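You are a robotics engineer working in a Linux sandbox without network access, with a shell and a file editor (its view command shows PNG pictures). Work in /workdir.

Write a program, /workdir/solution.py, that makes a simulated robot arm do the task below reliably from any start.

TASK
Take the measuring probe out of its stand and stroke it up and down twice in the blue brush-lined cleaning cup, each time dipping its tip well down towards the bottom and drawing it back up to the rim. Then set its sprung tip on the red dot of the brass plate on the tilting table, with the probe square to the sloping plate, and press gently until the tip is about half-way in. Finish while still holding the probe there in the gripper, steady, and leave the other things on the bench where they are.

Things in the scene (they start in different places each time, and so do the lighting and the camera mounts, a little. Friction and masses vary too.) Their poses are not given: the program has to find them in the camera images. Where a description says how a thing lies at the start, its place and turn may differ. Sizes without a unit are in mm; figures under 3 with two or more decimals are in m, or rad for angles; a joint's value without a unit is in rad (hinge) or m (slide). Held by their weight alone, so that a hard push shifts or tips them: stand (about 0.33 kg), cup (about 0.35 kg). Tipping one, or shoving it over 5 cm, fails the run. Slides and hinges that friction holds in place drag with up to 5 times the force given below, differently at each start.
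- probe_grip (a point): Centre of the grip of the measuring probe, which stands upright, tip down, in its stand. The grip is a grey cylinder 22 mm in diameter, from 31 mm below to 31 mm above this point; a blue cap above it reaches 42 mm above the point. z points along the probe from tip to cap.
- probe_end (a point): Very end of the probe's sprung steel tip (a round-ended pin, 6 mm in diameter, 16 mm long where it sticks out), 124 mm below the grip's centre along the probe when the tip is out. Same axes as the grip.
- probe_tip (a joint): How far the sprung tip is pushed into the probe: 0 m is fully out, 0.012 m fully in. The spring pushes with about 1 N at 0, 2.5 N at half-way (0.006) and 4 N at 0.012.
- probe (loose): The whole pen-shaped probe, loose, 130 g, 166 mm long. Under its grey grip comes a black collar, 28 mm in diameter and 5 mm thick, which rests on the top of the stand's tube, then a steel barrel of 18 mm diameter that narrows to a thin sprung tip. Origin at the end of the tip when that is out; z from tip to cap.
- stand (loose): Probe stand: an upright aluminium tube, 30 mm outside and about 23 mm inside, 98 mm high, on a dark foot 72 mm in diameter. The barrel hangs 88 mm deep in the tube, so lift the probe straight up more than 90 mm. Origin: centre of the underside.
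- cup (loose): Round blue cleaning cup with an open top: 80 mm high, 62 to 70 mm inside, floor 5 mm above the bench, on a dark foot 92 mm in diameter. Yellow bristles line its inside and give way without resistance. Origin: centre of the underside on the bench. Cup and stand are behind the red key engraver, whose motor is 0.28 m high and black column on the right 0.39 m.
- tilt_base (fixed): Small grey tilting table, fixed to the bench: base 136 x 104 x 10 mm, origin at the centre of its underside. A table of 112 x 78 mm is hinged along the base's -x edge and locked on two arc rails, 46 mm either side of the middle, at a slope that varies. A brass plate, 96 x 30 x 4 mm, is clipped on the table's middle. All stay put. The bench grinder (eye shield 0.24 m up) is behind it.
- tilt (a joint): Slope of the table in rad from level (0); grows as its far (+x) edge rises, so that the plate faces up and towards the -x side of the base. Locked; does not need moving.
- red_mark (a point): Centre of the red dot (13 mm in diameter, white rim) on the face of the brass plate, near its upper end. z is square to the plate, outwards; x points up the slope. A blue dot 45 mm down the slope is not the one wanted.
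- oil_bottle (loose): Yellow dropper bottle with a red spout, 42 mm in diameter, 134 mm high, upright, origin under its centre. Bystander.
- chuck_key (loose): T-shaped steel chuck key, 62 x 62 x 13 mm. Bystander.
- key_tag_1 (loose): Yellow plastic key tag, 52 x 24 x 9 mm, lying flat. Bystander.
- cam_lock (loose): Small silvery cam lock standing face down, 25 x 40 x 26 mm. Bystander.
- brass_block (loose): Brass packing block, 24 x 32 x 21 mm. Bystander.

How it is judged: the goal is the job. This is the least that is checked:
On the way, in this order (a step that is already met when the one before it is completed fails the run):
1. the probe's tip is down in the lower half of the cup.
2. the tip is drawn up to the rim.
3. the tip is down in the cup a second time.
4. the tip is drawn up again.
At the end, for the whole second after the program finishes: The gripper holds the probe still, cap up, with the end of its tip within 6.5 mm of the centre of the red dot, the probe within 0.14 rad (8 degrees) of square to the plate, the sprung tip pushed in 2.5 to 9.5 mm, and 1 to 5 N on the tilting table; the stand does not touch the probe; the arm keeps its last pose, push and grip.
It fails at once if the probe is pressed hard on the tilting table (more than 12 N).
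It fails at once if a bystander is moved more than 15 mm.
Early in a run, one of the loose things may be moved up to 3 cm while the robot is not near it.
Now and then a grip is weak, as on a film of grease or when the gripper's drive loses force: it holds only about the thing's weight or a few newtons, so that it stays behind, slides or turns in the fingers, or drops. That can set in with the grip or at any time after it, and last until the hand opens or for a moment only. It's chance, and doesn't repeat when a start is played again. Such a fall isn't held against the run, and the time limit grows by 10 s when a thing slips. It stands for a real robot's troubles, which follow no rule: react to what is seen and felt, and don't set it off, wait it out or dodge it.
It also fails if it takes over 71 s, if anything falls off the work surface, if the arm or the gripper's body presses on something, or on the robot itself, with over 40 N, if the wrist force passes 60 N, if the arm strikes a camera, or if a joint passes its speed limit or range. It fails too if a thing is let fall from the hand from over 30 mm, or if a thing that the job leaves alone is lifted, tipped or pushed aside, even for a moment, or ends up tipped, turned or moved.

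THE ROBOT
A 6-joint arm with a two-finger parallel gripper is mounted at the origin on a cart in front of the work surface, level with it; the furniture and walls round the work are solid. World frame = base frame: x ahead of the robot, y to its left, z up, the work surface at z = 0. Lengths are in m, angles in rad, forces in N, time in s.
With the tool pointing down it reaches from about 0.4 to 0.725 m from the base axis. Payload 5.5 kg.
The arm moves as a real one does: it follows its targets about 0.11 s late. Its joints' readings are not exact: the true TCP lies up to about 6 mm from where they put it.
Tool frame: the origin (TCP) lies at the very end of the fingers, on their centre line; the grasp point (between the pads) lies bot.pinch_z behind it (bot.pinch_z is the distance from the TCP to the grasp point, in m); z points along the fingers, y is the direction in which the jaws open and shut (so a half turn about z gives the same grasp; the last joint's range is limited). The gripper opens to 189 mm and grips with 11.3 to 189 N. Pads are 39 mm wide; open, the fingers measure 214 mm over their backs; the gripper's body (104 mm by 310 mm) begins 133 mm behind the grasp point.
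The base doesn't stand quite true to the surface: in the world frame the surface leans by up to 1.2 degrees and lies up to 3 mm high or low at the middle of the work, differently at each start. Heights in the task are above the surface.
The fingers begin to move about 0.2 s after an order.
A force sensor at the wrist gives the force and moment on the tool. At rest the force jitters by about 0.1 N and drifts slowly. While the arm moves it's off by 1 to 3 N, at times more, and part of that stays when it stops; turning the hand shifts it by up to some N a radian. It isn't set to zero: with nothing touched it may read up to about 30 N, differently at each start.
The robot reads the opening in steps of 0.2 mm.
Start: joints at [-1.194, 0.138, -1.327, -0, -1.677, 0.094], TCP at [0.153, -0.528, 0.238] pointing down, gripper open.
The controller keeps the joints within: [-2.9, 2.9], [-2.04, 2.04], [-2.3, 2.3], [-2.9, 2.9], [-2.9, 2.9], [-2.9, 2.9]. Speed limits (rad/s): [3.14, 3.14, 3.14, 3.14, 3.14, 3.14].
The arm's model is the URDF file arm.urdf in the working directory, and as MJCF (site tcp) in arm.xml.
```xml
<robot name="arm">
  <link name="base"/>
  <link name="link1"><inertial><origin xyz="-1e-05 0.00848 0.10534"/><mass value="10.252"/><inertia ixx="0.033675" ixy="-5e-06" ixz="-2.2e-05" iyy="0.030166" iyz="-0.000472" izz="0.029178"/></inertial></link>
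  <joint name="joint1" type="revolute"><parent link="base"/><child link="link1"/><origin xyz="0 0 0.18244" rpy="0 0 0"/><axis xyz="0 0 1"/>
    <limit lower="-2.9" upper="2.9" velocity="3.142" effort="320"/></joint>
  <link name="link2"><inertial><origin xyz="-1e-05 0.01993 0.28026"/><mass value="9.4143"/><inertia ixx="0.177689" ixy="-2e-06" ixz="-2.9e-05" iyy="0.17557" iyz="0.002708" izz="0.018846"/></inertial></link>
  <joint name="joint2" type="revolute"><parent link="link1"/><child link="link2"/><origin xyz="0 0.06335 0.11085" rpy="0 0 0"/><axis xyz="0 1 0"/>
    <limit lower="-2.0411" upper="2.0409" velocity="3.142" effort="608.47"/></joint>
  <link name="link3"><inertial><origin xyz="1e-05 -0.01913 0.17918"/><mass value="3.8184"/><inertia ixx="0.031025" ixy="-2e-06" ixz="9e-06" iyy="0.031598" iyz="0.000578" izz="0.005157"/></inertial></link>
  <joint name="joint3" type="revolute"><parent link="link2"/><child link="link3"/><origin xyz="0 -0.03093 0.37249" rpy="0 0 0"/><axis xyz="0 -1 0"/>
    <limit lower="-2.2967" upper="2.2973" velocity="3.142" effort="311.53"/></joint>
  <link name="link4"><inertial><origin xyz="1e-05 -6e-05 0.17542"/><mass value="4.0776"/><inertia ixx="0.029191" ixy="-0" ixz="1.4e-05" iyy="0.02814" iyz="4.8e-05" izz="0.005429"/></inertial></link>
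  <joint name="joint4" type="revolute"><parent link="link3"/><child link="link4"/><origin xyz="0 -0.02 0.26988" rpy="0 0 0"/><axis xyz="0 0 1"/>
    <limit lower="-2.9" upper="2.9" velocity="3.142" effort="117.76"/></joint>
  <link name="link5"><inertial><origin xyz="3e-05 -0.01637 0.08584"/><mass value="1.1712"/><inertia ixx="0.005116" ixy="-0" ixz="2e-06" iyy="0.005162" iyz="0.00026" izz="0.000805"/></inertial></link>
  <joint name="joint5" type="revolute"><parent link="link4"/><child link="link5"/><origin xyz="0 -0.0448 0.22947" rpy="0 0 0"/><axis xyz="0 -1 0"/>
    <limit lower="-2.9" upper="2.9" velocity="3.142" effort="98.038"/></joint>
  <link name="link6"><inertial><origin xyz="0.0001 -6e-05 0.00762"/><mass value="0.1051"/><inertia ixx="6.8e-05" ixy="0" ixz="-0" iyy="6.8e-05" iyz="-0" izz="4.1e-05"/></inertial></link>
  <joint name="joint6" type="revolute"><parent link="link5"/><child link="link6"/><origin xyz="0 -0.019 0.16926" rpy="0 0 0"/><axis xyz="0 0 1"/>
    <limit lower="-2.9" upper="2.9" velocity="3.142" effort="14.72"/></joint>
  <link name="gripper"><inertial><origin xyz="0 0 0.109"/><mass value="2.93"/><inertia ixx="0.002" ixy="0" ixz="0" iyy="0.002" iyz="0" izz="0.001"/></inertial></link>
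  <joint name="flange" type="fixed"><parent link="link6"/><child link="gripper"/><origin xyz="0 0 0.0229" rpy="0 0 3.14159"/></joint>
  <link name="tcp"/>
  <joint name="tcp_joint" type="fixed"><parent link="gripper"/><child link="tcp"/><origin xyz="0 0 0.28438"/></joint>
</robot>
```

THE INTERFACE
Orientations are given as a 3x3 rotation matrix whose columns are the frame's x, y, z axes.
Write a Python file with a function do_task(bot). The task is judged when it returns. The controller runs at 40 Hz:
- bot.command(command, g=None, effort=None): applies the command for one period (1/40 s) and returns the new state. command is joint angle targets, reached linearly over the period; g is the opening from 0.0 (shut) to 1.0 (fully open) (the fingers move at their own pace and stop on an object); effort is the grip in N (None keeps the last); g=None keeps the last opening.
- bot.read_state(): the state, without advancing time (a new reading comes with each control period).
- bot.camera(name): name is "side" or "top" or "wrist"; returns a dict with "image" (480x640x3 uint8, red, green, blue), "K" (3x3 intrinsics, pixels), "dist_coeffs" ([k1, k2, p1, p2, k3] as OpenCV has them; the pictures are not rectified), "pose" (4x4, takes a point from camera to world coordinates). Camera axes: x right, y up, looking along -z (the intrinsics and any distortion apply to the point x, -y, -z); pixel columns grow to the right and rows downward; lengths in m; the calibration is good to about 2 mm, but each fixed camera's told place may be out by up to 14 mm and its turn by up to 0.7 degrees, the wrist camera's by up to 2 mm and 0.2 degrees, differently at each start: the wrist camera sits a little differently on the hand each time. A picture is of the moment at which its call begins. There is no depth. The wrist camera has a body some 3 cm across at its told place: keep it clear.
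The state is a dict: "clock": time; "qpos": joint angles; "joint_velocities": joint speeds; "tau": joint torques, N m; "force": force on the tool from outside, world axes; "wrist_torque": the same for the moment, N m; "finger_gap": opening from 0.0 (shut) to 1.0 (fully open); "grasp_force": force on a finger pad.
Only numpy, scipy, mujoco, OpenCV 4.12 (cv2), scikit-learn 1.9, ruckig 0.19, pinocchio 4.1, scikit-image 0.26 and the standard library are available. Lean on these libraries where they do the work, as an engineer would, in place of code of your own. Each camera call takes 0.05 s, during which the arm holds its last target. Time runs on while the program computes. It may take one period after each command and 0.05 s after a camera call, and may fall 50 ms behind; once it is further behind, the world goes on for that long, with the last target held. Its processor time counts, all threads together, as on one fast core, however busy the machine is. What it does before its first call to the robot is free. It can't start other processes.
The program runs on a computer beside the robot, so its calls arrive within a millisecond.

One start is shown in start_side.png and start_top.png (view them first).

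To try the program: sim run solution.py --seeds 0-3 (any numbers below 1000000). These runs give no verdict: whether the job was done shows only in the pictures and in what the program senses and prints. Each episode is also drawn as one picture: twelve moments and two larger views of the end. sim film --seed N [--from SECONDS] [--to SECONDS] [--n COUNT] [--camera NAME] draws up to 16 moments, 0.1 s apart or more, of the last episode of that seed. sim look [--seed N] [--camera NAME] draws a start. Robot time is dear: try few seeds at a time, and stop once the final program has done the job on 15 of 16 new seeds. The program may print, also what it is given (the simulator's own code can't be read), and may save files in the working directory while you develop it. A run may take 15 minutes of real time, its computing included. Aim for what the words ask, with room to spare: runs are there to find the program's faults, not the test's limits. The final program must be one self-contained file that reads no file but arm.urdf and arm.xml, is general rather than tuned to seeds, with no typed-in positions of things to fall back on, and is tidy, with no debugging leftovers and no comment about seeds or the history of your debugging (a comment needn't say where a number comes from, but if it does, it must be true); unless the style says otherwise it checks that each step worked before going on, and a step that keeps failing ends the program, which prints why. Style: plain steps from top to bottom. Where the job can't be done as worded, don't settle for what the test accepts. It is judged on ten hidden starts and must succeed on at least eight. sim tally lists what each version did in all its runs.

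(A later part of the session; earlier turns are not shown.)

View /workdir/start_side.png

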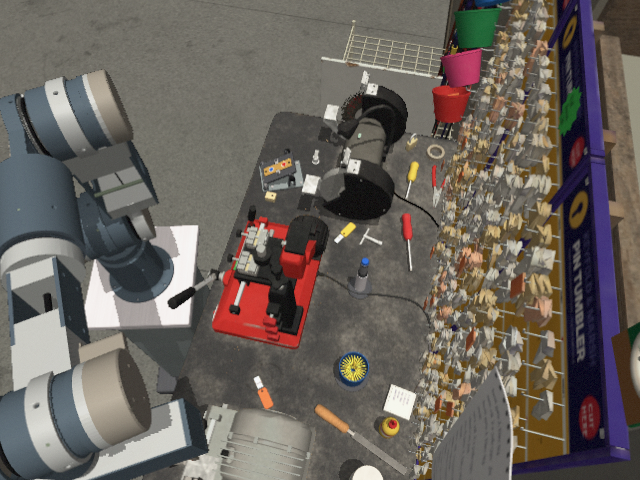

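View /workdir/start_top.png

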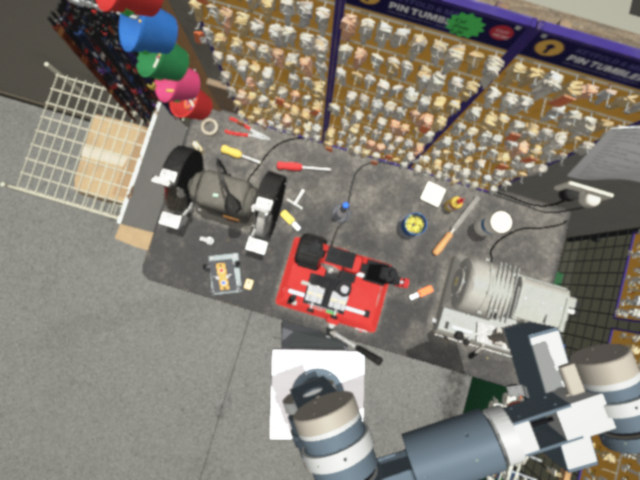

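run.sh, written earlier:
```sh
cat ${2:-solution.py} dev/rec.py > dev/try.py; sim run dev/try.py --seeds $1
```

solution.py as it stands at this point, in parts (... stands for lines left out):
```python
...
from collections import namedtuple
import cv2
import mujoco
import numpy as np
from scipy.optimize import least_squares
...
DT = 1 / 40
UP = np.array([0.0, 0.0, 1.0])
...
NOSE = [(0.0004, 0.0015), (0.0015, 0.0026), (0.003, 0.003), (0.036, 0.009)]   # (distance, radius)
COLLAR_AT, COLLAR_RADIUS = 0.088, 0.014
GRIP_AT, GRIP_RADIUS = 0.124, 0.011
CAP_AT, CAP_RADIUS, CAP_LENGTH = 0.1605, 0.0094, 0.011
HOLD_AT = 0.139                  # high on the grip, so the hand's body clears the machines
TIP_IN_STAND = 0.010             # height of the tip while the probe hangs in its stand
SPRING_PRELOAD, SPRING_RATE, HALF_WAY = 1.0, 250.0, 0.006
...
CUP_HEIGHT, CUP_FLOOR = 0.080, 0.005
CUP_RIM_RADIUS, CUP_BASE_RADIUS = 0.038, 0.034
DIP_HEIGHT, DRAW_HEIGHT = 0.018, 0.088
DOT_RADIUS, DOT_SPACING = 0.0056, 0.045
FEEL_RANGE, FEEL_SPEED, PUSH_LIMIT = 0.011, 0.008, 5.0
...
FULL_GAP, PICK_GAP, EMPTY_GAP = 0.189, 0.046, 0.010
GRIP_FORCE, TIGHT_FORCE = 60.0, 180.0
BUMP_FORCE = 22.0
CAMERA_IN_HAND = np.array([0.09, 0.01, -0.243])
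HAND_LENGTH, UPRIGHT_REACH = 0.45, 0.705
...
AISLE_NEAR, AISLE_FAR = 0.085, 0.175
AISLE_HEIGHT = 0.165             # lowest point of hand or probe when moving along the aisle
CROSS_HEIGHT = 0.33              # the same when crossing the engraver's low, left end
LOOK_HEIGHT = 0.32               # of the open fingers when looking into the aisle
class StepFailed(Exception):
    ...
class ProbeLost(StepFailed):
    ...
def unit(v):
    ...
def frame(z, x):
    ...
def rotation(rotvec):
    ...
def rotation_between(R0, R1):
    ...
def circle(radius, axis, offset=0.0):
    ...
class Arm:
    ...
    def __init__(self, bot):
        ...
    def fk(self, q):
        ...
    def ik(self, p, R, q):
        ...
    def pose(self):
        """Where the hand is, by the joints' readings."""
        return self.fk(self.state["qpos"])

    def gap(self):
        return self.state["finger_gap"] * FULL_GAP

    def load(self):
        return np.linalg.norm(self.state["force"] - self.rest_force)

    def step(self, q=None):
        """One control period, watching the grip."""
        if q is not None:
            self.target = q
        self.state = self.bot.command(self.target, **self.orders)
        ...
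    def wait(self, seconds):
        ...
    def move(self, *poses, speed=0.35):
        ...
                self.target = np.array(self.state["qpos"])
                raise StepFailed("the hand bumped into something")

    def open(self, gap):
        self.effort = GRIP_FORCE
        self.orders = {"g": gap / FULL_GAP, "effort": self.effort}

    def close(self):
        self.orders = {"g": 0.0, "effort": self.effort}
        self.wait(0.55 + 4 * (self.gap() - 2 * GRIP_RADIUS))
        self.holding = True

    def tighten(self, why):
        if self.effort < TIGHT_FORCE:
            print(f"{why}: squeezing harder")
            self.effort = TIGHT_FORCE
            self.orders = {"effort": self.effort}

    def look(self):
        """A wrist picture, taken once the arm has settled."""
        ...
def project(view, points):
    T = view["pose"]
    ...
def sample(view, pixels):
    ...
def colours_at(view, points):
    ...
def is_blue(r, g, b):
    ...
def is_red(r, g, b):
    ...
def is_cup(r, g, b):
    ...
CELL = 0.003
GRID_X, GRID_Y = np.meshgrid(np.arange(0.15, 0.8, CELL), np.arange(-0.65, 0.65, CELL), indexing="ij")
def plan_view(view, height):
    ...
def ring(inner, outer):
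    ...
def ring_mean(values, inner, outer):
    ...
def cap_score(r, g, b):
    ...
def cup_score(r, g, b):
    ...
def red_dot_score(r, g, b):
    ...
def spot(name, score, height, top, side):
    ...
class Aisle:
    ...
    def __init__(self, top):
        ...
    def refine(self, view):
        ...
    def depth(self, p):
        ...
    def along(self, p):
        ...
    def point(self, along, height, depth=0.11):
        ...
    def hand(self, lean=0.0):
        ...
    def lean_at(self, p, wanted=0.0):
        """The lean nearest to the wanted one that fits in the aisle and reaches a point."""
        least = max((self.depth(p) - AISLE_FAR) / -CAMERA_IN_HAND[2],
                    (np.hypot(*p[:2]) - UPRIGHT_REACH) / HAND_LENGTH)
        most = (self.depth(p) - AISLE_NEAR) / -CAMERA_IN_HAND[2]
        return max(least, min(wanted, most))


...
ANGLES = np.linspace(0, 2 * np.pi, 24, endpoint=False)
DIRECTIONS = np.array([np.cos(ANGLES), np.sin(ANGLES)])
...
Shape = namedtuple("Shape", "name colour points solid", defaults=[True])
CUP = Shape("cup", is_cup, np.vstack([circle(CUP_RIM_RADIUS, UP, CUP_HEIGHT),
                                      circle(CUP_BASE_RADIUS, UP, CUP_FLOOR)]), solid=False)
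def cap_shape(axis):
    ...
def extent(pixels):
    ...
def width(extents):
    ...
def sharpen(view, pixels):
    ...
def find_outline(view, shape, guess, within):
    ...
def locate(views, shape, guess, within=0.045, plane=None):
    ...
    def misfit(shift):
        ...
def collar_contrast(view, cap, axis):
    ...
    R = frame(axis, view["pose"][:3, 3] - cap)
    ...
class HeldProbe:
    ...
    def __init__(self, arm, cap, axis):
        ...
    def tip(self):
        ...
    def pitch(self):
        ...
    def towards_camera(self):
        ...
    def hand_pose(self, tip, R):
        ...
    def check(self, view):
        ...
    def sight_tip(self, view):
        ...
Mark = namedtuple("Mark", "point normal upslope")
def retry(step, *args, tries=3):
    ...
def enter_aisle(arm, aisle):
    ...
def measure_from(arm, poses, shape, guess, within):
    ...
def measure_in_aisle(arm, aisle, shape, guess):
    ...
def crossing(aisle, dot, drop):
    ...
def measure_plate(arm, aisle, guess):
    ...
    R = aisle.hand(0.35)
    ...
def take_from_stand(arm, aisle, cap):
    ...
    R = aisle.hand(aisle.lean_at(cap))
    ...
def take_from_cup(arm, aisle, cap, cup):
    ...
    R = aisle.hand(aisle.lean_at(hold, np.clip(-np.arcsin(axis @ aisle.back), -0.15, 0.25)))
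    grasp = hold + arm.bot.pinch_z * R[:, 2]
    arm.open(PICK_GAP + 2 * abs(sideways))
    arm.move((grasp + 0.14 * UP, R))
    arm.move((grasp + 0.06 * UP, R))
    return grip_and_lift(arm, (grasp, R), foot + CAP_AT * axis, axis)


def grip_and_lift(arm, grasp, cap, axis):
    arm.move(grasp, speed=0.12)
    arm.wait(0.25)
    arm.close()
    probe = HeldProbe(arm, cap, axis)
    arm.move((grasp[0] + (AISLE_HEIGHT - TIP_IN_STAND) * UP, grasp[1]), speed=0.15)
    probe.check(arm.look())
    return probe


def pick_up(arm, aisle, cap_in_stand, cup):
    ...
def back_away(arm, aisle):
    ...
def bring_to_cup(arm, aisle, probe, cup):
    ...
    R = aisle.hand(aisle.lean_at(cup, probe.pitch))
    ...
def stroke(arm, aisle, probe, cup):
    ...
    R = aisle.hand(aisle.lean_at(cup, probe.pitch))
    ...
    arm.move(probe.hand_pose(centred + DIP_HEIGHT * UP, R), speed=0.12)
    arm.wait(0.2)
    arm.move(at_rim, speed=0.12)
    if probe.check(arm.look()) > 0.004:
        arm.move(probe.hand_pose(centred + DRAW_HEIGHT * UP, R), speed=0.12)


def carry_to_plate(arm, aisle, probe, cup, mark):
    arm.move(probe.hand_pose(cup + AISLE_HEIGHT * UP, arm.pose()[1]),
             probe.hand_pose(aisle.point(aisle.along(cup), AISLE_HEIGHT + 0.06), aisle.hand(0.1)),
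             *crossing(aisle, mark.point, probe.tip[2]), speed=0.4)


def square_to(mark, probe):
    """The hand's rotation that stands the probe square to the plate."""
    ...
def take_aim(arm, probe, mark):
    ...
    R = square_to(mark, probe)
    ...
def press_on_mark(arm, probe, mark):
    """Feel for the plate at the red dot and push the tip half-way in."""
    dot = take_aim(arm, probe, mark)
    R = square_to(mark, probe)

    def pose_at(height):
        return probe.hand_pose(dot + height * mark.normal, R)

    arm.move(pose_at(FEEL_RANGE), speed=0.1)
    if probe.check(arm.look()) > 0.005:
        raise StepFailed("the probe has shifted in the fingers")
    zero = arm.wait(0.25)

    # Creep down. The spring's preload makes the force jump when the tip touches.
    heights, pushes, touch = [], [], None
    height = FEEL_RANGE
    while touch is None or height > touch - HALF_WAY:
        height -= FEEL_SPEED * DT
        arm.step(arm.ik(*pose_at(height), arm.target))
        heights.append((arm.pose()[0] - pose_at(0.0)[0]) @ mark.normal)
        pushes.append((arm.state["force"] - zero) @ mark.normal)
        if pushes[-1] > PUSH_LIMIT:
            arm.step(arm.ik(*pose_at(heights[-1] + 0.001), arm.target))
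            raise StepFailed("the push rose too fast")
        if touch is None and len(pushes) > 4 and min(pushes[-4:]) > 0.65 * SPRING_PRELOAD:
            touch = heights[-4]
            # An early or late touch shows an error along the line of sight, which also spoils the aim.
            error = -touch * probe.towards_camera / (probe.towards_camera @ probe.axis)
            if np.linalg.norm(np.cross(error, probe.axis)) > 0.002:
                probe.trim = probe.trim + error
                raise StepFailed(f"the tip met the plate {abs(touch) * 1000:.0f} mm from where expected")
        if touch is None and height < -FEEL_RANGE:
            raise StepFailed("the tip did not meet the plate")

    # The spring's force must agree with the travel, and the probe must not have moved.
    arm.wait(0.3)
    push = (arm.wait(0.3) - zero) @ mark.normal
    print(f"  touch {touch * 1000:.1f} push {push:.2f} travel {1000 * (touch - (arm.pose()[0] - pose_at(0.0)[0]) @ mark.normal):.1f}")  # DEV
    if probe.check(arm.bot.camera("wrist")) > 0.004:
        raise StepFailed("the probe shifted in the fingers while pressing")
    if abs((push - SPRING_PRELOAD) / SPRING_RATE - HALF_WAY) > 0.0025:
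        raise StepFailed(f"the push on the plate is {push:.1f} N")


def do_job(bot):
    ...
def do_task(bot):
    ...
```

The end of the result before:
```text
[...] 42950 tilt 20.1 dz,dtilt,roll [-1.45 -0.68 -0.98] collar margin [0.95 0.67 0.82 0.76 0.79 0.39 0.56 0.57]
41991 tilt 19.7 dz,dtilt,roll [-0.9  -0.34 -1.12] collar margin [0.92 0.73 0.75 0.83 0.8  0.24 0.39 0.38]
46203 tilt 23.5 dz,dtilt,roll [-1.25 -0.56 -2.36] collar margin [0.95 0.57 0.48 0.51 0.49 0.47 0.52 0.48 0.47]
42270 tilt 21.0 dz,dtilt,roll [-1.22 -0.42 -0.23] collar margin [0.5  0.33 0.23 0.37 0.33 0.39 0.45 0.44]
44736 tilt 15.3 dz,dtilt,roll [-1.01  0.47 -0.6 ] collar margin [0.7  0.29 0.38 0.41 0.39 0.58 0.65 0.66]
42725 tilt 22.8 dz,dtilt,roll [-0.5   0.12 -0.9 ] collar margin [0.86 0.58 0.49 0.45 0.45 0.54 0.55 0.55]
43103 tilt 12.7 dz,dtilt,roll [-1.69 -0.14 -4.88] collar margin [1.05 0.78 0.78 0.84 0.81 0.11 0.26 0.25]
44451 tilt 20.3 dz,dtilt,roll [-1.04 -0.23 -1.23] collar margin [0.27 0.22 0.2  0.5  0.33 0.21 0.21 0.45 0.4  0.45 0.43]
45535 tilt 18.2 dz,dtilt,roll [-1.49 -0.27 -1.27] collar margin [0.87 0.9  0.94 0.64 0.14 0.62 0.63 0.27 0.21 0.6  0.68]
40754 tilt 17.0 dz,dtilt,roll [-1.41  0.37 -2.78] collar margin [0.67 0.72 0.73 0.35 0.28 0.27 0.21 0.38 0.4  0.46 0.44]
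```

```bash
cd /workdir; cp solution.py dev/solution_dev.py; sed -i '/# DEV$/d' solution.py; python - <<'E'
s=open('solution.py').read()
def rep(a,b):
    global s
    assert a in s,a
    s=s.replace(a,b)
rep('''        raise StepFailed(f"the push on the plate is {push:.1f} N")
''','''        raise StepFailed(f"the push on the plate is {push:.1f} N")
    print(f"the tip is {(touch - height_now()) * 1000:.1f} mm in, pushing with {push:.1f} N")
''')
rep('''        return probe.hand_pose(dot + height * mark.normal, R)
''','''        return probe.hand_pose(dot + height * mark.normal, R)

    def height_now():
        return (arm.pose()[0] + R @ probe.tip - dot) @ mark.normal
''')
rep("heights.append((arm.pose()[0] - pose_at(0.0)[0]) @ mark.normal)","heights.append(height_now())")
rep("    push = (arm.wait(0.3) - zero) @ mark.normal\n","    push = (arm.wait(0.3) - zero) @ mark.normal\n    travel = touch - height_now()\n")
rep("{(touch - height_now()) * 1000:.1f}","{travel * 1000:.1f}")
rep('''        least = max((self.depth(p) - AISLE_FAR) / -CAMERA_IN_HAND[2],
                    (np.hypot(*p[:2]) - UPRIGHT_REACH) / HAND_LENGTH)
        most = (self.depth(p) - AISLE_NEAR) / -CAMERA_IN_HAND[2]
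''','''        lever = -CAMERA_IN_HAND[2]
        least = max((self.depth(p) - AISLE_FAR) / lever, (np.hypot(*p[:2]) - UPRIGHT_REACH) / HAND_LENGTH)
        most = (self.depth(p) - AISLE_NEAR) / lever
''')
rep('''def grip_and_lift(arm, grasp, cap, axis):
''','''def grip_and_lift(arm, grasp, cap, axis):
    """Go down to the grasp pose, grip, lift, and see that the probe has come along."""
''')
rep('''def carry_to_plate(arm, aisle, probe, cup, mark):
''','''def carry_to_plate(arm, aisle, probe, cup, mark):
    """Rise out of the cup and cross the engraver to above the plate."""
''')
rep('''    def load(self):
''','''    def load(self):
        """Size of the force on the hand, relative to the reading at the start."""
''')
rep('''    def close(self):
''','''    def close(self):
        """Grip the probe, allowing time for the fingers to get there."""
''')
rep('''    def tighten(self, why):
''','''    def tighten(self, why):
        """Answer a slipping grip with more force."""
''')
open('solution.py','w').write(s)
E
sed -n '1,60p;455,720p' solution.py; awk 'length>120' solution.py; sim run solution.py --seeds 100-107
```

```text
"""Clean the measuring probe in the brush cup, then press its tip on the red dot.

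The fixed cameras say roughly where things are, the wrist camera measures them
and watches the probe in the fingers, and the force sensor sets the final press.
Units are metres, radians, newtons and seconds.
"""
from collections import namedtuple

import cv2
import mujoco
import numpy as np
from scipy.optimize import least_squares

cv2.setNumThreads(1)

DT = 1 / 40
UP = np.array([0.0, 0.0, 1.0])

# The probe: distances are along it, from the end of the tip.
NOSE = [(0.0004, 0.0015), (0.0015, 0.0026), (0.003, 0.003), (0.036, 0.009)]   # (distance, radius)
COLLAR_AT, COLLAR_RADIUS = 0.088, 0.014
GRIP_AT, GRIP_RADIUS = 0.124, 0.011
CAP_AT, CAP_RADIUS, CAP_LENGTH = 0.1605, 0.0094, 0.011
HOLD_AT = 0.139                  # high on the grip, so the hand's body clears the machines
TIP_IN_STAND = 0.010             # height of the tip while the probe hangs in its stand
SPRING_PRELOAD, SPRING_RATE, HALF_WAY = 1.0, 250.0, 0.006

# The cup and the plate.
CUP_HEIGHT, CUP_FLOOR = 0.080, 0.005
CUP_RIM_RADIUS, CUP_BASE_RADIUS = 0.038, 0.034
DIP_HEIGHT, DRAW_HEIGHT = 0.018, 0.088
DOT_RADIUS, DOT_SPACING = 0.0056, 0.045
FEEL_RANGE, FEEL_SPEED, PUSH_LIMIT = 0.011, 0.008, 5.0

# The hand.
FULL_GAP, PICK_GAP, EMPTY_GAP = 0.189, 0.046, 0.010
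GRIP_FORCE, TIGHT_FORCE = 60.0, 180.0
BUMP_FORCE = 22.0
CAMERA_IN_HAND = np.array([0.09, 0.01, -0.243])
HAND_LENGTH, UPRIGHT_REACH = 0.45, 0.705

# Stand and cup are in an aisle between the engraver and the wall. An upright
# hand clears both while its fingertips are this far behind the engraver.
AISLE_NEAR, AISLE_FAR = 0.085, 0.175
AISLE_HEIGHT = 0.165             # lowest point of hand or probe when moving along the aisle
CROSS_HEIGHT = 0.33              # the same when crossing the engraver's low, left end
LOOK_HEIGHT = 0.32               # of the open fingers when looking into the aisle


class StepFailed(Exception):
    """A step did not have the result it should have."""


class ProbeLost(StepFailed):
    """The probe is no longer in the fingers."""


# ---------------------------------------------------------------- geometry

def unit(v):
        return unit(CAMERA_IN_HAND - self.tip)

    def hand_pose(self, tip, R):
        """The pose that puts the tip at a world point with the hand turned as R."""
        return tip - R @ self.tip, R

    def check(self, view):
        """Measure the probe afresh; returns how far its tip has shifted in the hand."""
        p, R = self.arm.pose()
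        eye = view["pose"][:3, 3]
        old_cap, old_tip, axis = p + R @ self.cap, self.tip, R @ self.axis
        for span, count in ((0.5, 67), (0.03, 21)):
            seen = locate([view], cap_shape(axis), old_cap, within=0.025)
            # The cap's size is only a rough guide to its distance: rely on it only after a slip.
            cap = eye + unit(seen - eye) * np.linalg.norm(old_cap - eye)
            slipped = abs((cap - old_cap) @ R[:, 0]) > 0.0015 or np.linalg.norm(seen - cap) > 0.009
            if slipped:
                cap = seen
            turns = np.linspace(-span, span, count)
            contrasts = np.array([collar_contrast(view, cap, rotation(turn * R[:, 1]) @ axis) for turn in turns])
            if contrasts.max() > 0.12:
                axis = rotation(turns[np.argmax(contrasts - 0.5 * np.abs(turns))] * R[:, 1]) @ axis
            elif slipped:
                raise StepFailed("the wrist camera does not show the probe's collar")
        self.cap, self.axis = R.T @ (cap - p), R.T @ axis
        if slipped:
            self.arm.tighten("the probe has moved in the fingers")
        return np.linalg.norm(self.tip - old_tip)

    def sight_tip(self, view):
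        """Trim the tip's position from the outline of the grey nose against the brass plate."""
        p, R = self.arm.pose()
        tip = p + R @ self.tip
        nose = project(view, np.vstack([tip + circle(radius, R @ self.axis, at) for at, radius in NOSE]))
        a = np.linspace(-1.3, 1.3, 27)
        outwards = np.column_stack([np.sin(a), -np.cos(a)])
        edge = nose[(nose @ outwards.T).argmax(axis=0)]
        shifts = np.mgrid[-8:8:0.25, -8:8:0.25].reshape(2, -1).T
        (r0, _, b0), (r1, _, b1) = (sample(view, shifts[:, None] + edge + d * outwards) for d in (-1.2, 1.2))
        contrast = ((r1 - b1) - (r0 - b0)).mean(axis=1)
        if contrast.max() < 15:
            raise StepFailed("the wrist camera does not show the probe's nose against the plate")
        camera = view["pose"]
        per_pixel = (camera[:3, 3] - tip) @ camera[:3, 2] / view["K"][0, 0]
        self.trim = self.trim + R.T @ camera[:3, :2] @ (shifts[contrast.argmax()] * [1, -1]) * per_pixel


# ---------------------------------------------------------------- the steps

Mark = namedtuple("Mark", "point normal upslope")


def retry(step, *args, tries=3):
    """Run a step until it works, a few times at most."""
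    for tries_left in reversed(range(tries)):
        try:
            return step(*args)
        except StepFailed as error:
            if isinstance(error, ProbeLost) or not tries_left:
                raise
            print(f"{step.__name__}: {error}; trying again")


def enter_aisle(arm, aisle):
    """Rise, go round the engraver's tall column and check where the aisle is."""
    p, R = arm.pose()
    arm.move((p + 0.17 * UP, R),
             (aisle.point(-aisle.half_length - 0.12, 0.38, depth=0.07), aisle.hand()),
             (aisle.point(-aisle.half_length / 2, LOOK_HEIGHT), aisle.hand()), speed=0.5)
    aisle.refine(arm.look())


def measure_from(arm, poses, shape, guess, within):
    """Locate a thing in wrist pictures from several poses, nearest pose first."""
    views = []
    for pose in sorted(poses, key=lambda pose: np.linalg.norm(pose[0] - arm.pose()[0])):
        arm.move(pose)
        views.append(arm.look())
    found = locate(views, shape, guess, within)
    if abs(found[2] - guess[2]) > 0.025:
        raise StepFailed(f"the {shape.name} is not at the height it should be")
    return found


def measure_in_aisle(arm, aisle, shape, guess):
    """Locate a thing from abreast of it and from nearer the middle of the aisle."""
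    along = aisle.along(guess)
    poses = [(aisle.point(stop, LOOK_HEIGHT), aisle.hand()) for stop in (along, along - np.copysign(0.12, along))]
    return measure_from(arm, poses, shape, guess, within=0.06)


def crossing(aisle, dot, drop):
    """Hand poses from the aisle to above the plate, for a load reaching 'drop' below the fingers."""
    R, height = aisle.hand(0.3), CROSS_HEIGHT + drop
    return [(aisle.point(aisle.half_length - 0.03, height), R),
            (aisle.point(aisle.along(dot) - 0.05, height, depth=aisle.depth(dot) - 0.02), R)]


def measure_plate(arm, aisle, guess):
    """Locate the red and the blue dot; the line between them gives the slope."""
    R = aisle.hand(0.35)
    views = []
    for sideways in (0.06, -0.06):
        arm.move((guess + R @ [-0.02, sideways, -0.19], R))
        views.append(arm.look())
    disc = circle(DOT_RADIUS, -R[:, 2])
    red = locate(views, Shape("red dot", is_red, disc), guess)
    blue = locate(views, Shape("blue dot", is_blue, disc), red - DOT_SPACING * R[:, 0])
    upslope = unit(red - blue)
    if abs(np.linalg.norm(red - blue) - DOT_SPACING) > 0.003:
        raise StepFailed("the two dots are not the right distance apart")
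    return Mark(red, unit(UP - upslope[2] * upslope), upslope)


def take_from_stand(arm, aisle, cap):
    """Grip the upright probe from above and lift it straight out."""
    R = aisle.hand(aisle.lean_at(cap))
    to_grasp = (HOLD_AT - CAP_AT) * UP + arm.bot.pinch_z * R[:, 2]
    arm.open(PICK_GAP)
    arm.move((cap + to_grasp + 0.14 * UP, R))
    arm.move((cap + to_grasp + 0.06 * UP, R))
    cap = locate([arm.look()], cap_shape(UP), cap, plane=UP)
    return grip_and_lift(arm, (cap + to_grasp, R), cap, UP)


def take_from_cup(arm, aisle, cap, cup):
    """Grip the probe where it leans in the cup; the closing jaws right its sideways lean."""
    foot = cup + CUP_FLOOR * UP
    sideways = (cap - foot) @ aisle.left
    axis = unit(cap - foot - sideways * aisle.left)
    hold = foot + HOLD_AT * axis
    R = aisle.hand(aisle.lean_at(hold, np.clip(-np.arcsin(axis @ aisle.back), -0.15, 0.25)))
    grasp = hold + arm.bot.pinch_z * R[:, 2]
    arm.open(PICK_GAP + 2 * abs(sideways))
    arm.move((grasp + 0.14 * UP, R))
    arm.move((grasp + 0.06 * UP, R))
    return grip_and_lift(arm, (grasp, R), foot + CAP_AT * axis, axis)


def grip_and_lift(arm, grasp, cap, axis):
    """Go down to the grasp pose, grip, lift, and see that the probe has come along."""
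    arm.move(grasp, speed=0.12)
    arm.wait(0.25)
    arm.close()
    probe = HeldProbe(arm, cap, axis)
    arm.move((grasp[0] + (AISLE_HEIGHT - TIP_IN_STAND) * UP, grasp[1]), speed=0.15)
    probe.check(arm.look())
    return probe


def pick_up(arm, aisle, cap_in_stand, cup):
    """Take the probe from its stand or, if it has slipped into the cup, from there."""
    arm.open(FULL_GAP)
    try:
        cap = retry(measure_in_aisle, arm, aisle, cap_shape(UP), cap_in_stand, tries=2)
    except StepFailed as error:
        print(f"{error}; looking in the cup")
        over_cup = [(aisle.point(aisle.along(cup) + side, LOOK_HEIGHT, aisle.depth(cup)), aisle.hand(0.3))
                    for side in (-0.04, 0.04)]
        cap = measure_from(arm, over_cup, cap_shape(UP), cup + 0.15 * UP, within=0.09)
    if np.linalg.norm((cap - cup)[:2]) < 2 * CUP_RIM_RADIUS:
        return take_from_cup(arm, aisle, cap, cup)
    return take_from_stand(arm, aisle, cap)


def back_away(arm, aisle):
    """Open the empty fingers a little and rise clear of the probe."""
    arm.open(PICK_GAP)
    arm.wait(0.5)
    p, R = arm.pose()
    if aisle.depth(p) < 0 or p[2] > CROSS_HEIGHT + 0.05:
        raise StepFailed("the probe fell outside the aisle, where it cannot be picked up")
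    arm.move((np.r_[p[:2], max(p[2], 0.28)], R), speed=0.25)


def bring_to_cup(arm, aisle, probe, cup):
    """Carry the probe above the cup; returns where the cup is now."""
    R = aisle.hand(aisle.lean_at(cup, probe.pitch))
    arm.move(probe.hand_pose(cup + AISLE_HEIGHT * UP, R))
    view = arm.look()
    probe.check(view)
    return locate([view], CUP, cup, plane=UP)


def stroke(arm, aisle, probe, cup):
    """Dip the tip towards the bottom of the cup and draw it back up to the rim."""
    R = aisle.hand(aisle.lean_at(cup, probe.pitch))
    centred = cup - 0.03 * (R @ probe.axis) * [1, 1, 0]
    at_rim = probe.hand_pose(centred + DRAW_HEIGHT * UP, R)
    if np.linalg.norm(at_rim[0] - arm.pose()[0]) > 0.004:
        arm.move(at_rim, speed=0.2)
    arm.move(probe.hand_pose(centred + DIP_HEIGHT * UP, R), speed=0.12)
    arm.wait(0.2)
    arm.move(at_rim, speed=0.12)
    if probe.check(arm.look()) > 0.004:
        arm.move(probe.hand_pose(centred + DRAW_HEIGHT * UP, R), speed=0.12)


def carry_to_plate(arm, aisle, probe, cup, mark):
    """Rise out of the cup and cross the engraver to above the plate."""
    arm.move(probe.hand_pose(cup + AISLE_HEIGHT * UP, arm.pose()[1]),
             probe.hand_pose(aisle.point(aisle.along(cup), AISLE_HEIGHT + 0.06), aisle.hand(0.1)),
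             *crossing(aisle, mark.point, probe.tip[2]), speed=0.4)


def square_to(mark, probe):
    """The hand's rotation that stands the probe square to the plate."""
    return frame(mark.normal, mark.upslope) @ frame(probe.axis, np.array([1.0, 0, 0])).T


def take_aim(arm, probe, mark):
    """Hover where the camera shows the nose on bare brass below the dot; returns the dot's place."""
    R = square_to(mark, probe)
    hover = mark.point - 0.018 * mark.upslope + 0.045 * R @ probe.towards_camera
    arm.move(probe.hand_pose(hover, R), speed=0.3)
    view = arm.look()
    if probe.check(view) > 0.005:
        raise StepFailed("the probe has shifted in the fingers")
    probe.sight_tip(view)
    disc = Shape("red dot", is_red, circle(DOT_RADIUS, mark.normal))
    return locate([view], disc, mark.point, within=0.015, plane=mark.normal)


def press_on_mark(arm, probe, mark):
    """Feel for the plate at the red dot and push the tip half-way in."""
    dot = take_aim(arm, probe, mark)
    R = square_to(mark, probe)

    def pose_at(height):
        return probe.hand_pose(dot + height * mark.normal, R)

    def height_now():
        return (arm.pose()[0] + R @ probe.tip - dot) @ mark.normal

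    arm.move(pose_at(FEEL_RANGE), speed=0.1)
    if probe.check(arm.look()) > 0.005:
        raise StepFailed("the probe has shifted in the fingers")
    zero = arm.wait(0.25)

    # Creep down. The spring's preload makes the force jump when the tip touches.
    heights, pushes, touch = [], [], None
    height = FEEL_RANGE
    while touch is None or height > touch - HALF_WAY:
        height -= FEEL_SPEED * DT
        arm.step(arm.ik(*pose_at(height), arm.target))
        heights.append(height_now())
        pushes.append((arm.state["force"] - zero) @ mark.normal)
        if pushes[-1] > PUSH_LIMIT:
            arm.step(arm.ik(*pose_at(heights[-1] + 0.001), arm.target))
            raise StepFailed("the push rose too fast")
        if touch is None and len(pushes) > 4 and min(pushes[-4:]) > 0.65 * SPRING_PRELOAD:
            touch = heights[-4]
            # An early or late touch shows an error along the line of sight, which also spoils the aim.
            error = -touch * probe.towards_camera / (probe.towards_camera @ probe.axis)
            if np.linalg.norm(np.cross(error, probe.axis)) > 0.002:
                probe.trim = probe.trim + error
                raise StepFailed(f"the tip met the plate {abs(touch) * 1000:.0f} mm from where expected")
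        if touch is None and height < -FEEL_RANGE:
            raise StepFailed("the tip did not meet the plate")

    # The spring's force must agree with the travel, and the probe must not have moved.
    arm.wait(0.3)
    push = (arm.wait(0.3) - zero) @ mark.normal
    travel = touch - height_now()
    if probe.check(arm.bot.camera("wrist")) > 0.004:
        raise StepFailed("the probe shifted in the fingers while pressing")
seed 100: ran (33.55 s)
  peaks (forces smoothed over 0.04 s; joint_speed as a share of its limit): {'wrist_N': 6.92, 'joint_speed': 0.48}
  printed:
    the tip is 6.0 mm in, pushing with 2.5 N
    Done: the probe is cleaned and held on the red dot.
seed 101: ran (33.85 s, 0.05 s of it while the program computed)
  peaks (forces smoothed over 0.04 s; joint_speed as a share of its limit): {'wrist_N': 6.66, 'joint_speed': 0.4}
  printed:
    the tip is 6.0 mm in, pushing with 2.6 N
    Done: the probe is cleaned and held on the red dot.
seed 102: ran (33.65 s)
  peaks (forces smoothed over 0.04 s; joint_speed as a share of its limit): {'wrist_N': 5.06, 'joint_speed': 0.51}
  printed:
    the tip is 6.0 mm in, pushing with 2.6 N
    Done: the probe is cleaned and held on the red dot.
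seed 103: ran (30.22 s)
  peaks (forces smoothed over 0.04 s; joint_speed as a share of its limit): {'wrist_N': 6.68, 'joint_speed': 0.49}
  printed:
    the grip feels weak: squeezing harder
    press_on_mark: the probe has shifted in the fingers; trying again
    press_on_mark: the probe has shifted in the fingers; trying again
    press_on_mark: the arm cannot reach [0.358 0.306 0.217]; trying again
    Stopped: the arm cannot reach [0.358 0.306 0.217].
seed 104: ran (33.57 s)
  peaks (forces smoothed over 0.04 s; joint_speed as a share of its limit): {'wrist_N': 5.85, 'joint_speed': 0.61}
  printed:
    the tip is 6.0 mm in, pushing with 2.5 N
    Done: the probe is cleaned and held on the red dot.
seed 105: ran (33.95 s)
  peaks (forces smoothed over 0.04 s; joint_speed as a share of its limit): {'wrist_N': 6.45, 'joint_speed': 0.47}
  printed:
    the tip is 6.0 mm in, pushing with 2.5 N
    Done: the probe is cleaned and held on the red dot.
seed 106: ran (14.07 s)
  peaks (forces smoothed over 0.04 s; joint_speed as a share of its limit): {'wrist_N': 5.0, 'joint_speed': 0.51}
  printed:
    measure_plate: the wrist camera does not show the blue dot; trying again
    measure_plate: the wrist camera does not show the blue dot; trying again
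    Stopped: the wrist camera does not show the blue dot.
seed 107: ran (33.45 s)
  peaks (forces smoothed over 0.04 s; joint_speed as a share of its limit): {'wrist_N': 7.56, 'joint_speed': 0.48}
  printed:
    the grip feels weak: squeezing harder
    the tip is 6.0 mm in, pushing with 2.5 N
    Done: the probe is cleaned and held on the red dot.
seed 100 drawn, picture: /workdir/pics/film_29_100.png
seed 101 drawn, picture: /workdir/pics/film_29_101.png
seed 102 drawn, picture: /workdir/pics/film_29_102.png
seed 103 drawn, picture: /workdir/pics/film_29_103.png
seed 104 drawn, picture: /workdir/pics/film_29_104.png
seed 105 drawn, picture: /workdir/pics/film_29_105.png
seed 106 drawn, picture: /workdir/pics/film_29_106.png
seed 107 drawn, picture: /workdir/pics/film_29_107.png
8 run
```

```bash
cd /workdir; sim film --seed 103 --from 15 --to 30 --n 16 --camera wrist; sim film --seed 106 --from 8 --to 12 --n 9 --camera wrist
```

View /workdir/pics/film_29_103.png

View /workdir/pics/film_29_106.png

```text
picture: /workdir/pics/part_2_103.png
picture: /workdir/pics/part_3_106.png
```

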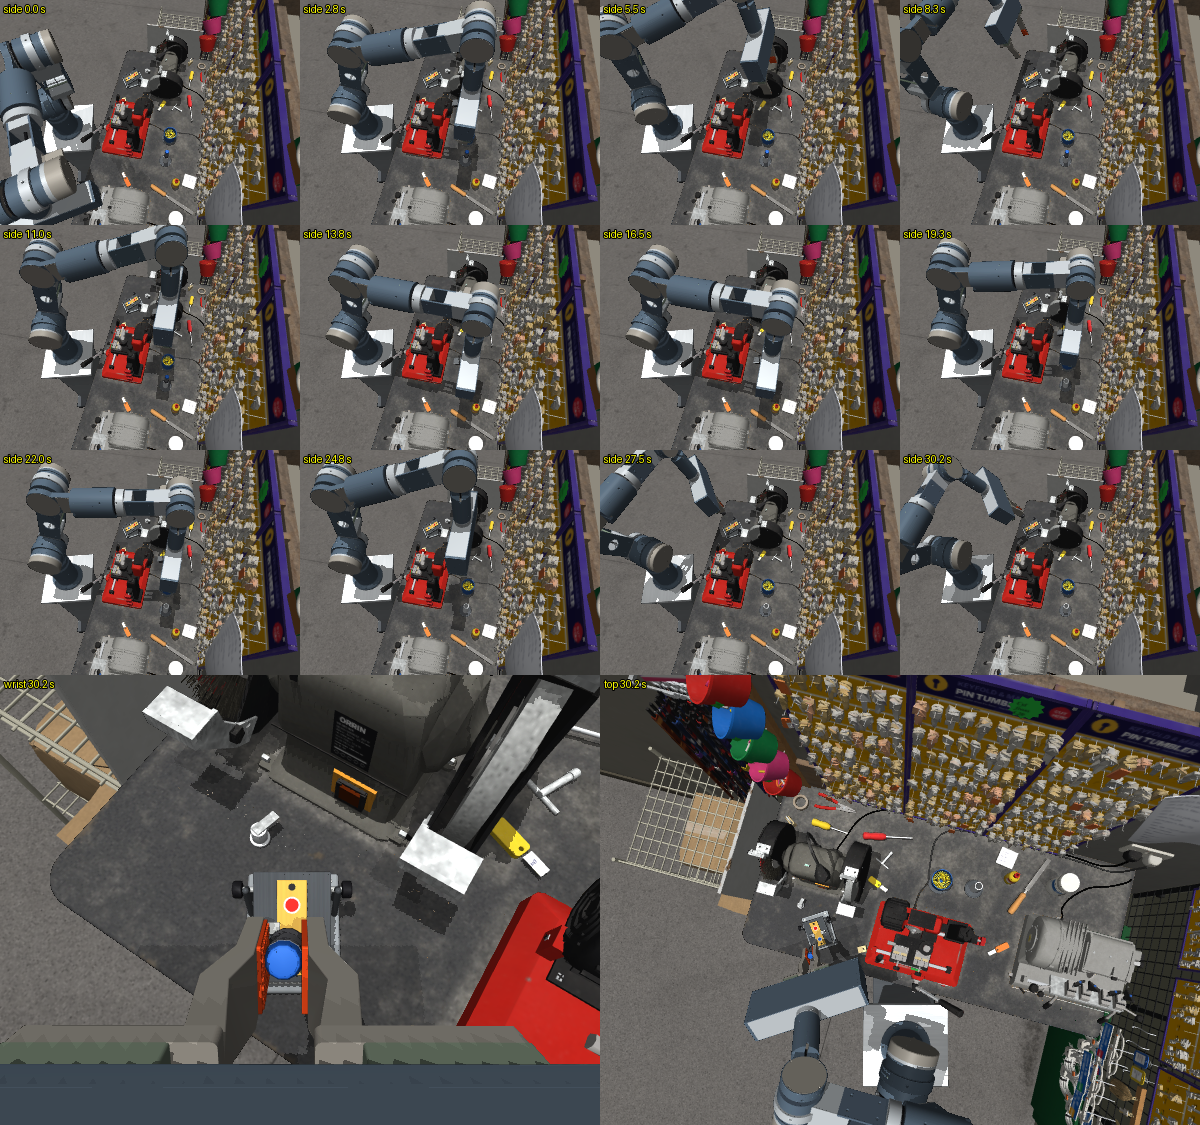

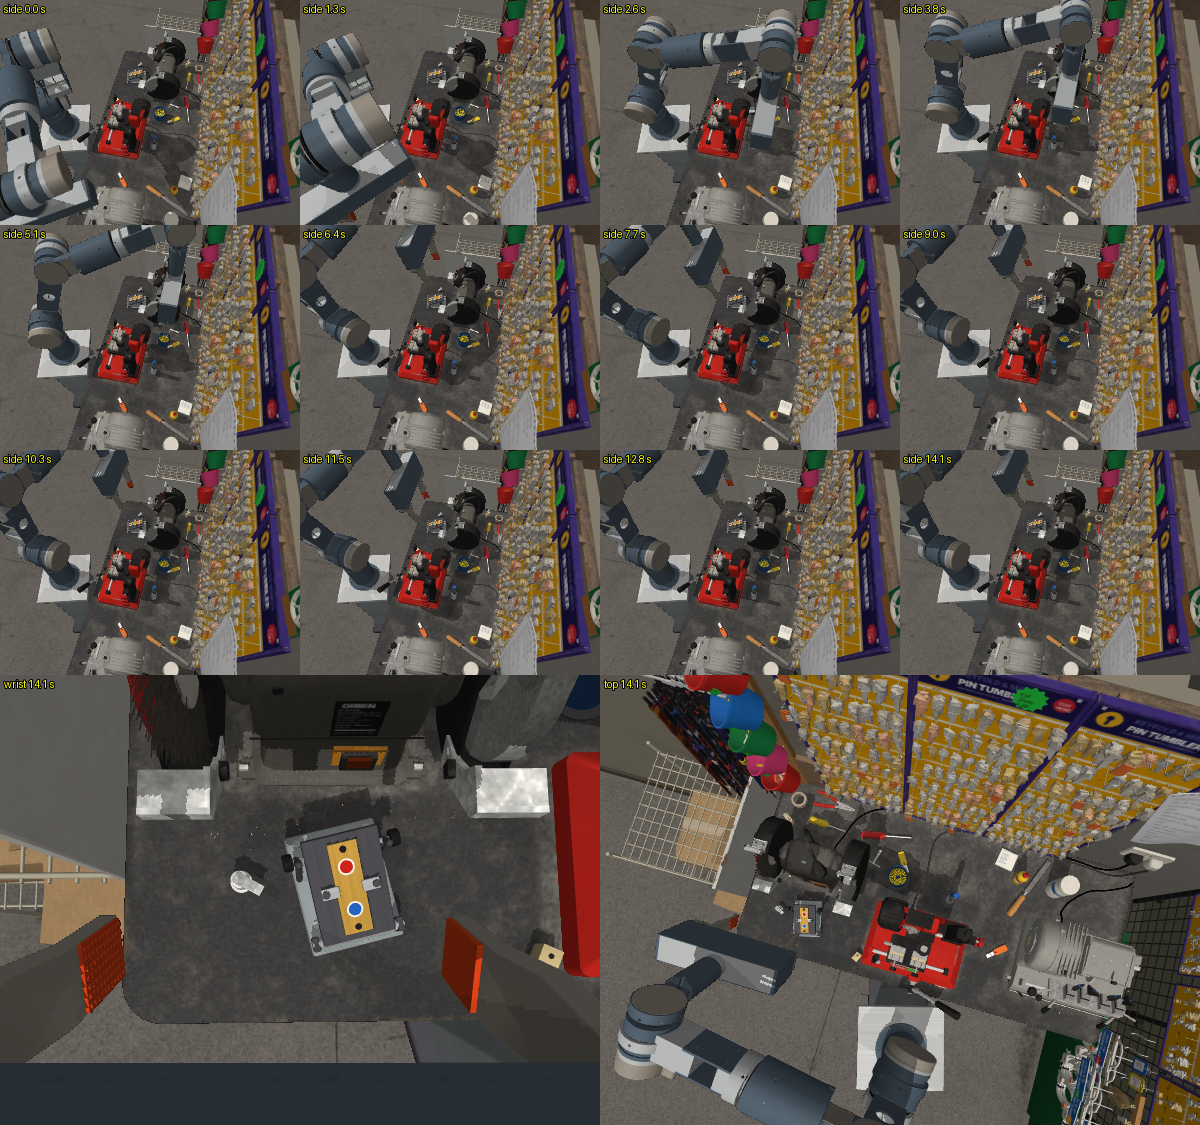

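View /workdir/pics/part_2_103.png

```bash
cd /workdir; sh dev/run.sh 106 dev/solution_dev.py
```

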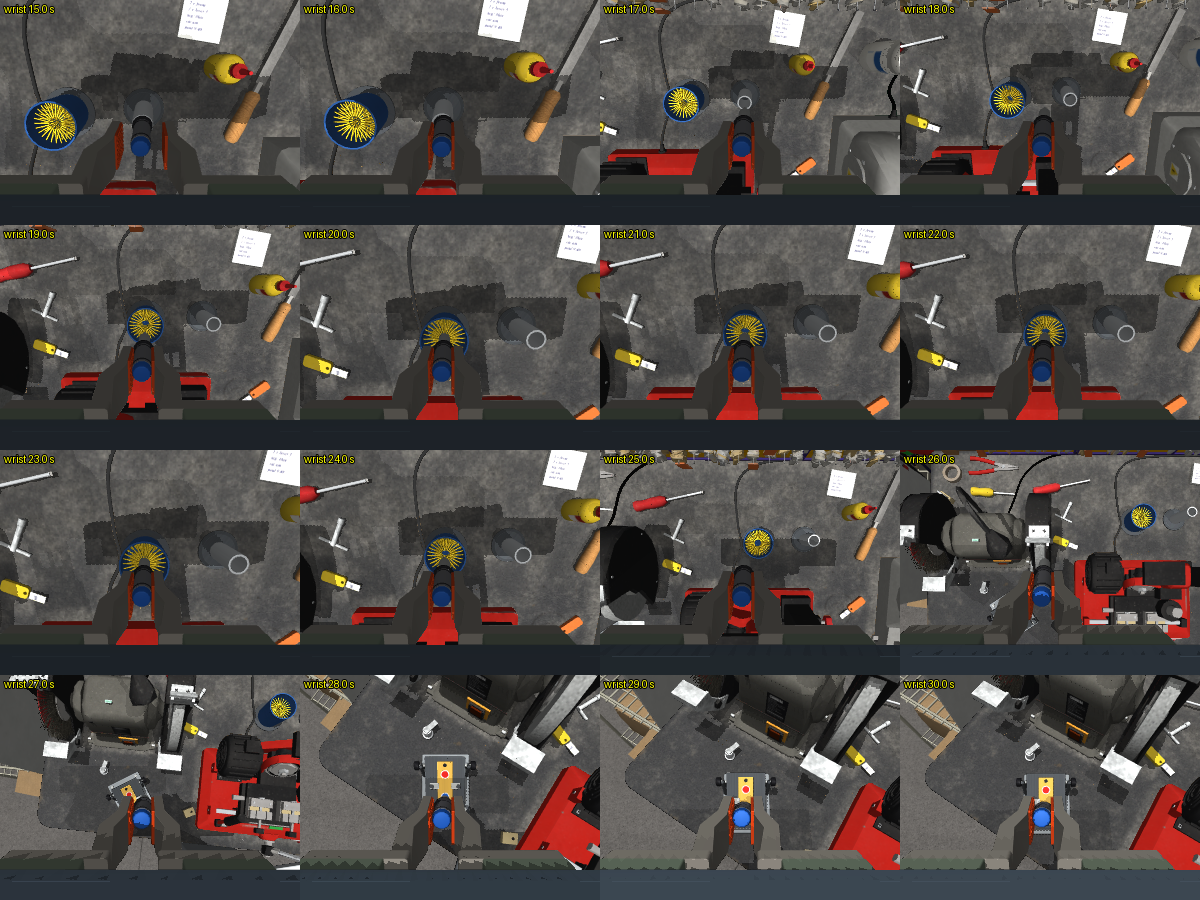

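```text
seed 106: ran (14.17 s)
  peaks (forces smoothed over 0.04 s; joint_speed as a share of its limit): {'wrist_N': 5.0, 'joint_speed': 0.51}
  printed:
      edge 0.4903310700529844 0.049139454423004075 0.17712673918372382
      cup [ 0.623   0.0259 -0.0026] 0.10297018198322275 0.14251590085734667
    measure_plate: the wrist camera does not show the blue dot; trying again
    measure_plate: the wrist camera does not show the blue dot; trying again
    Stopped: the wrist camera does not show the blue dot.
    end clock 12.775
    grip
    rec 39246
seed 106 drawn, picture: /workdir/pics/film_30_106.png
1 run
```

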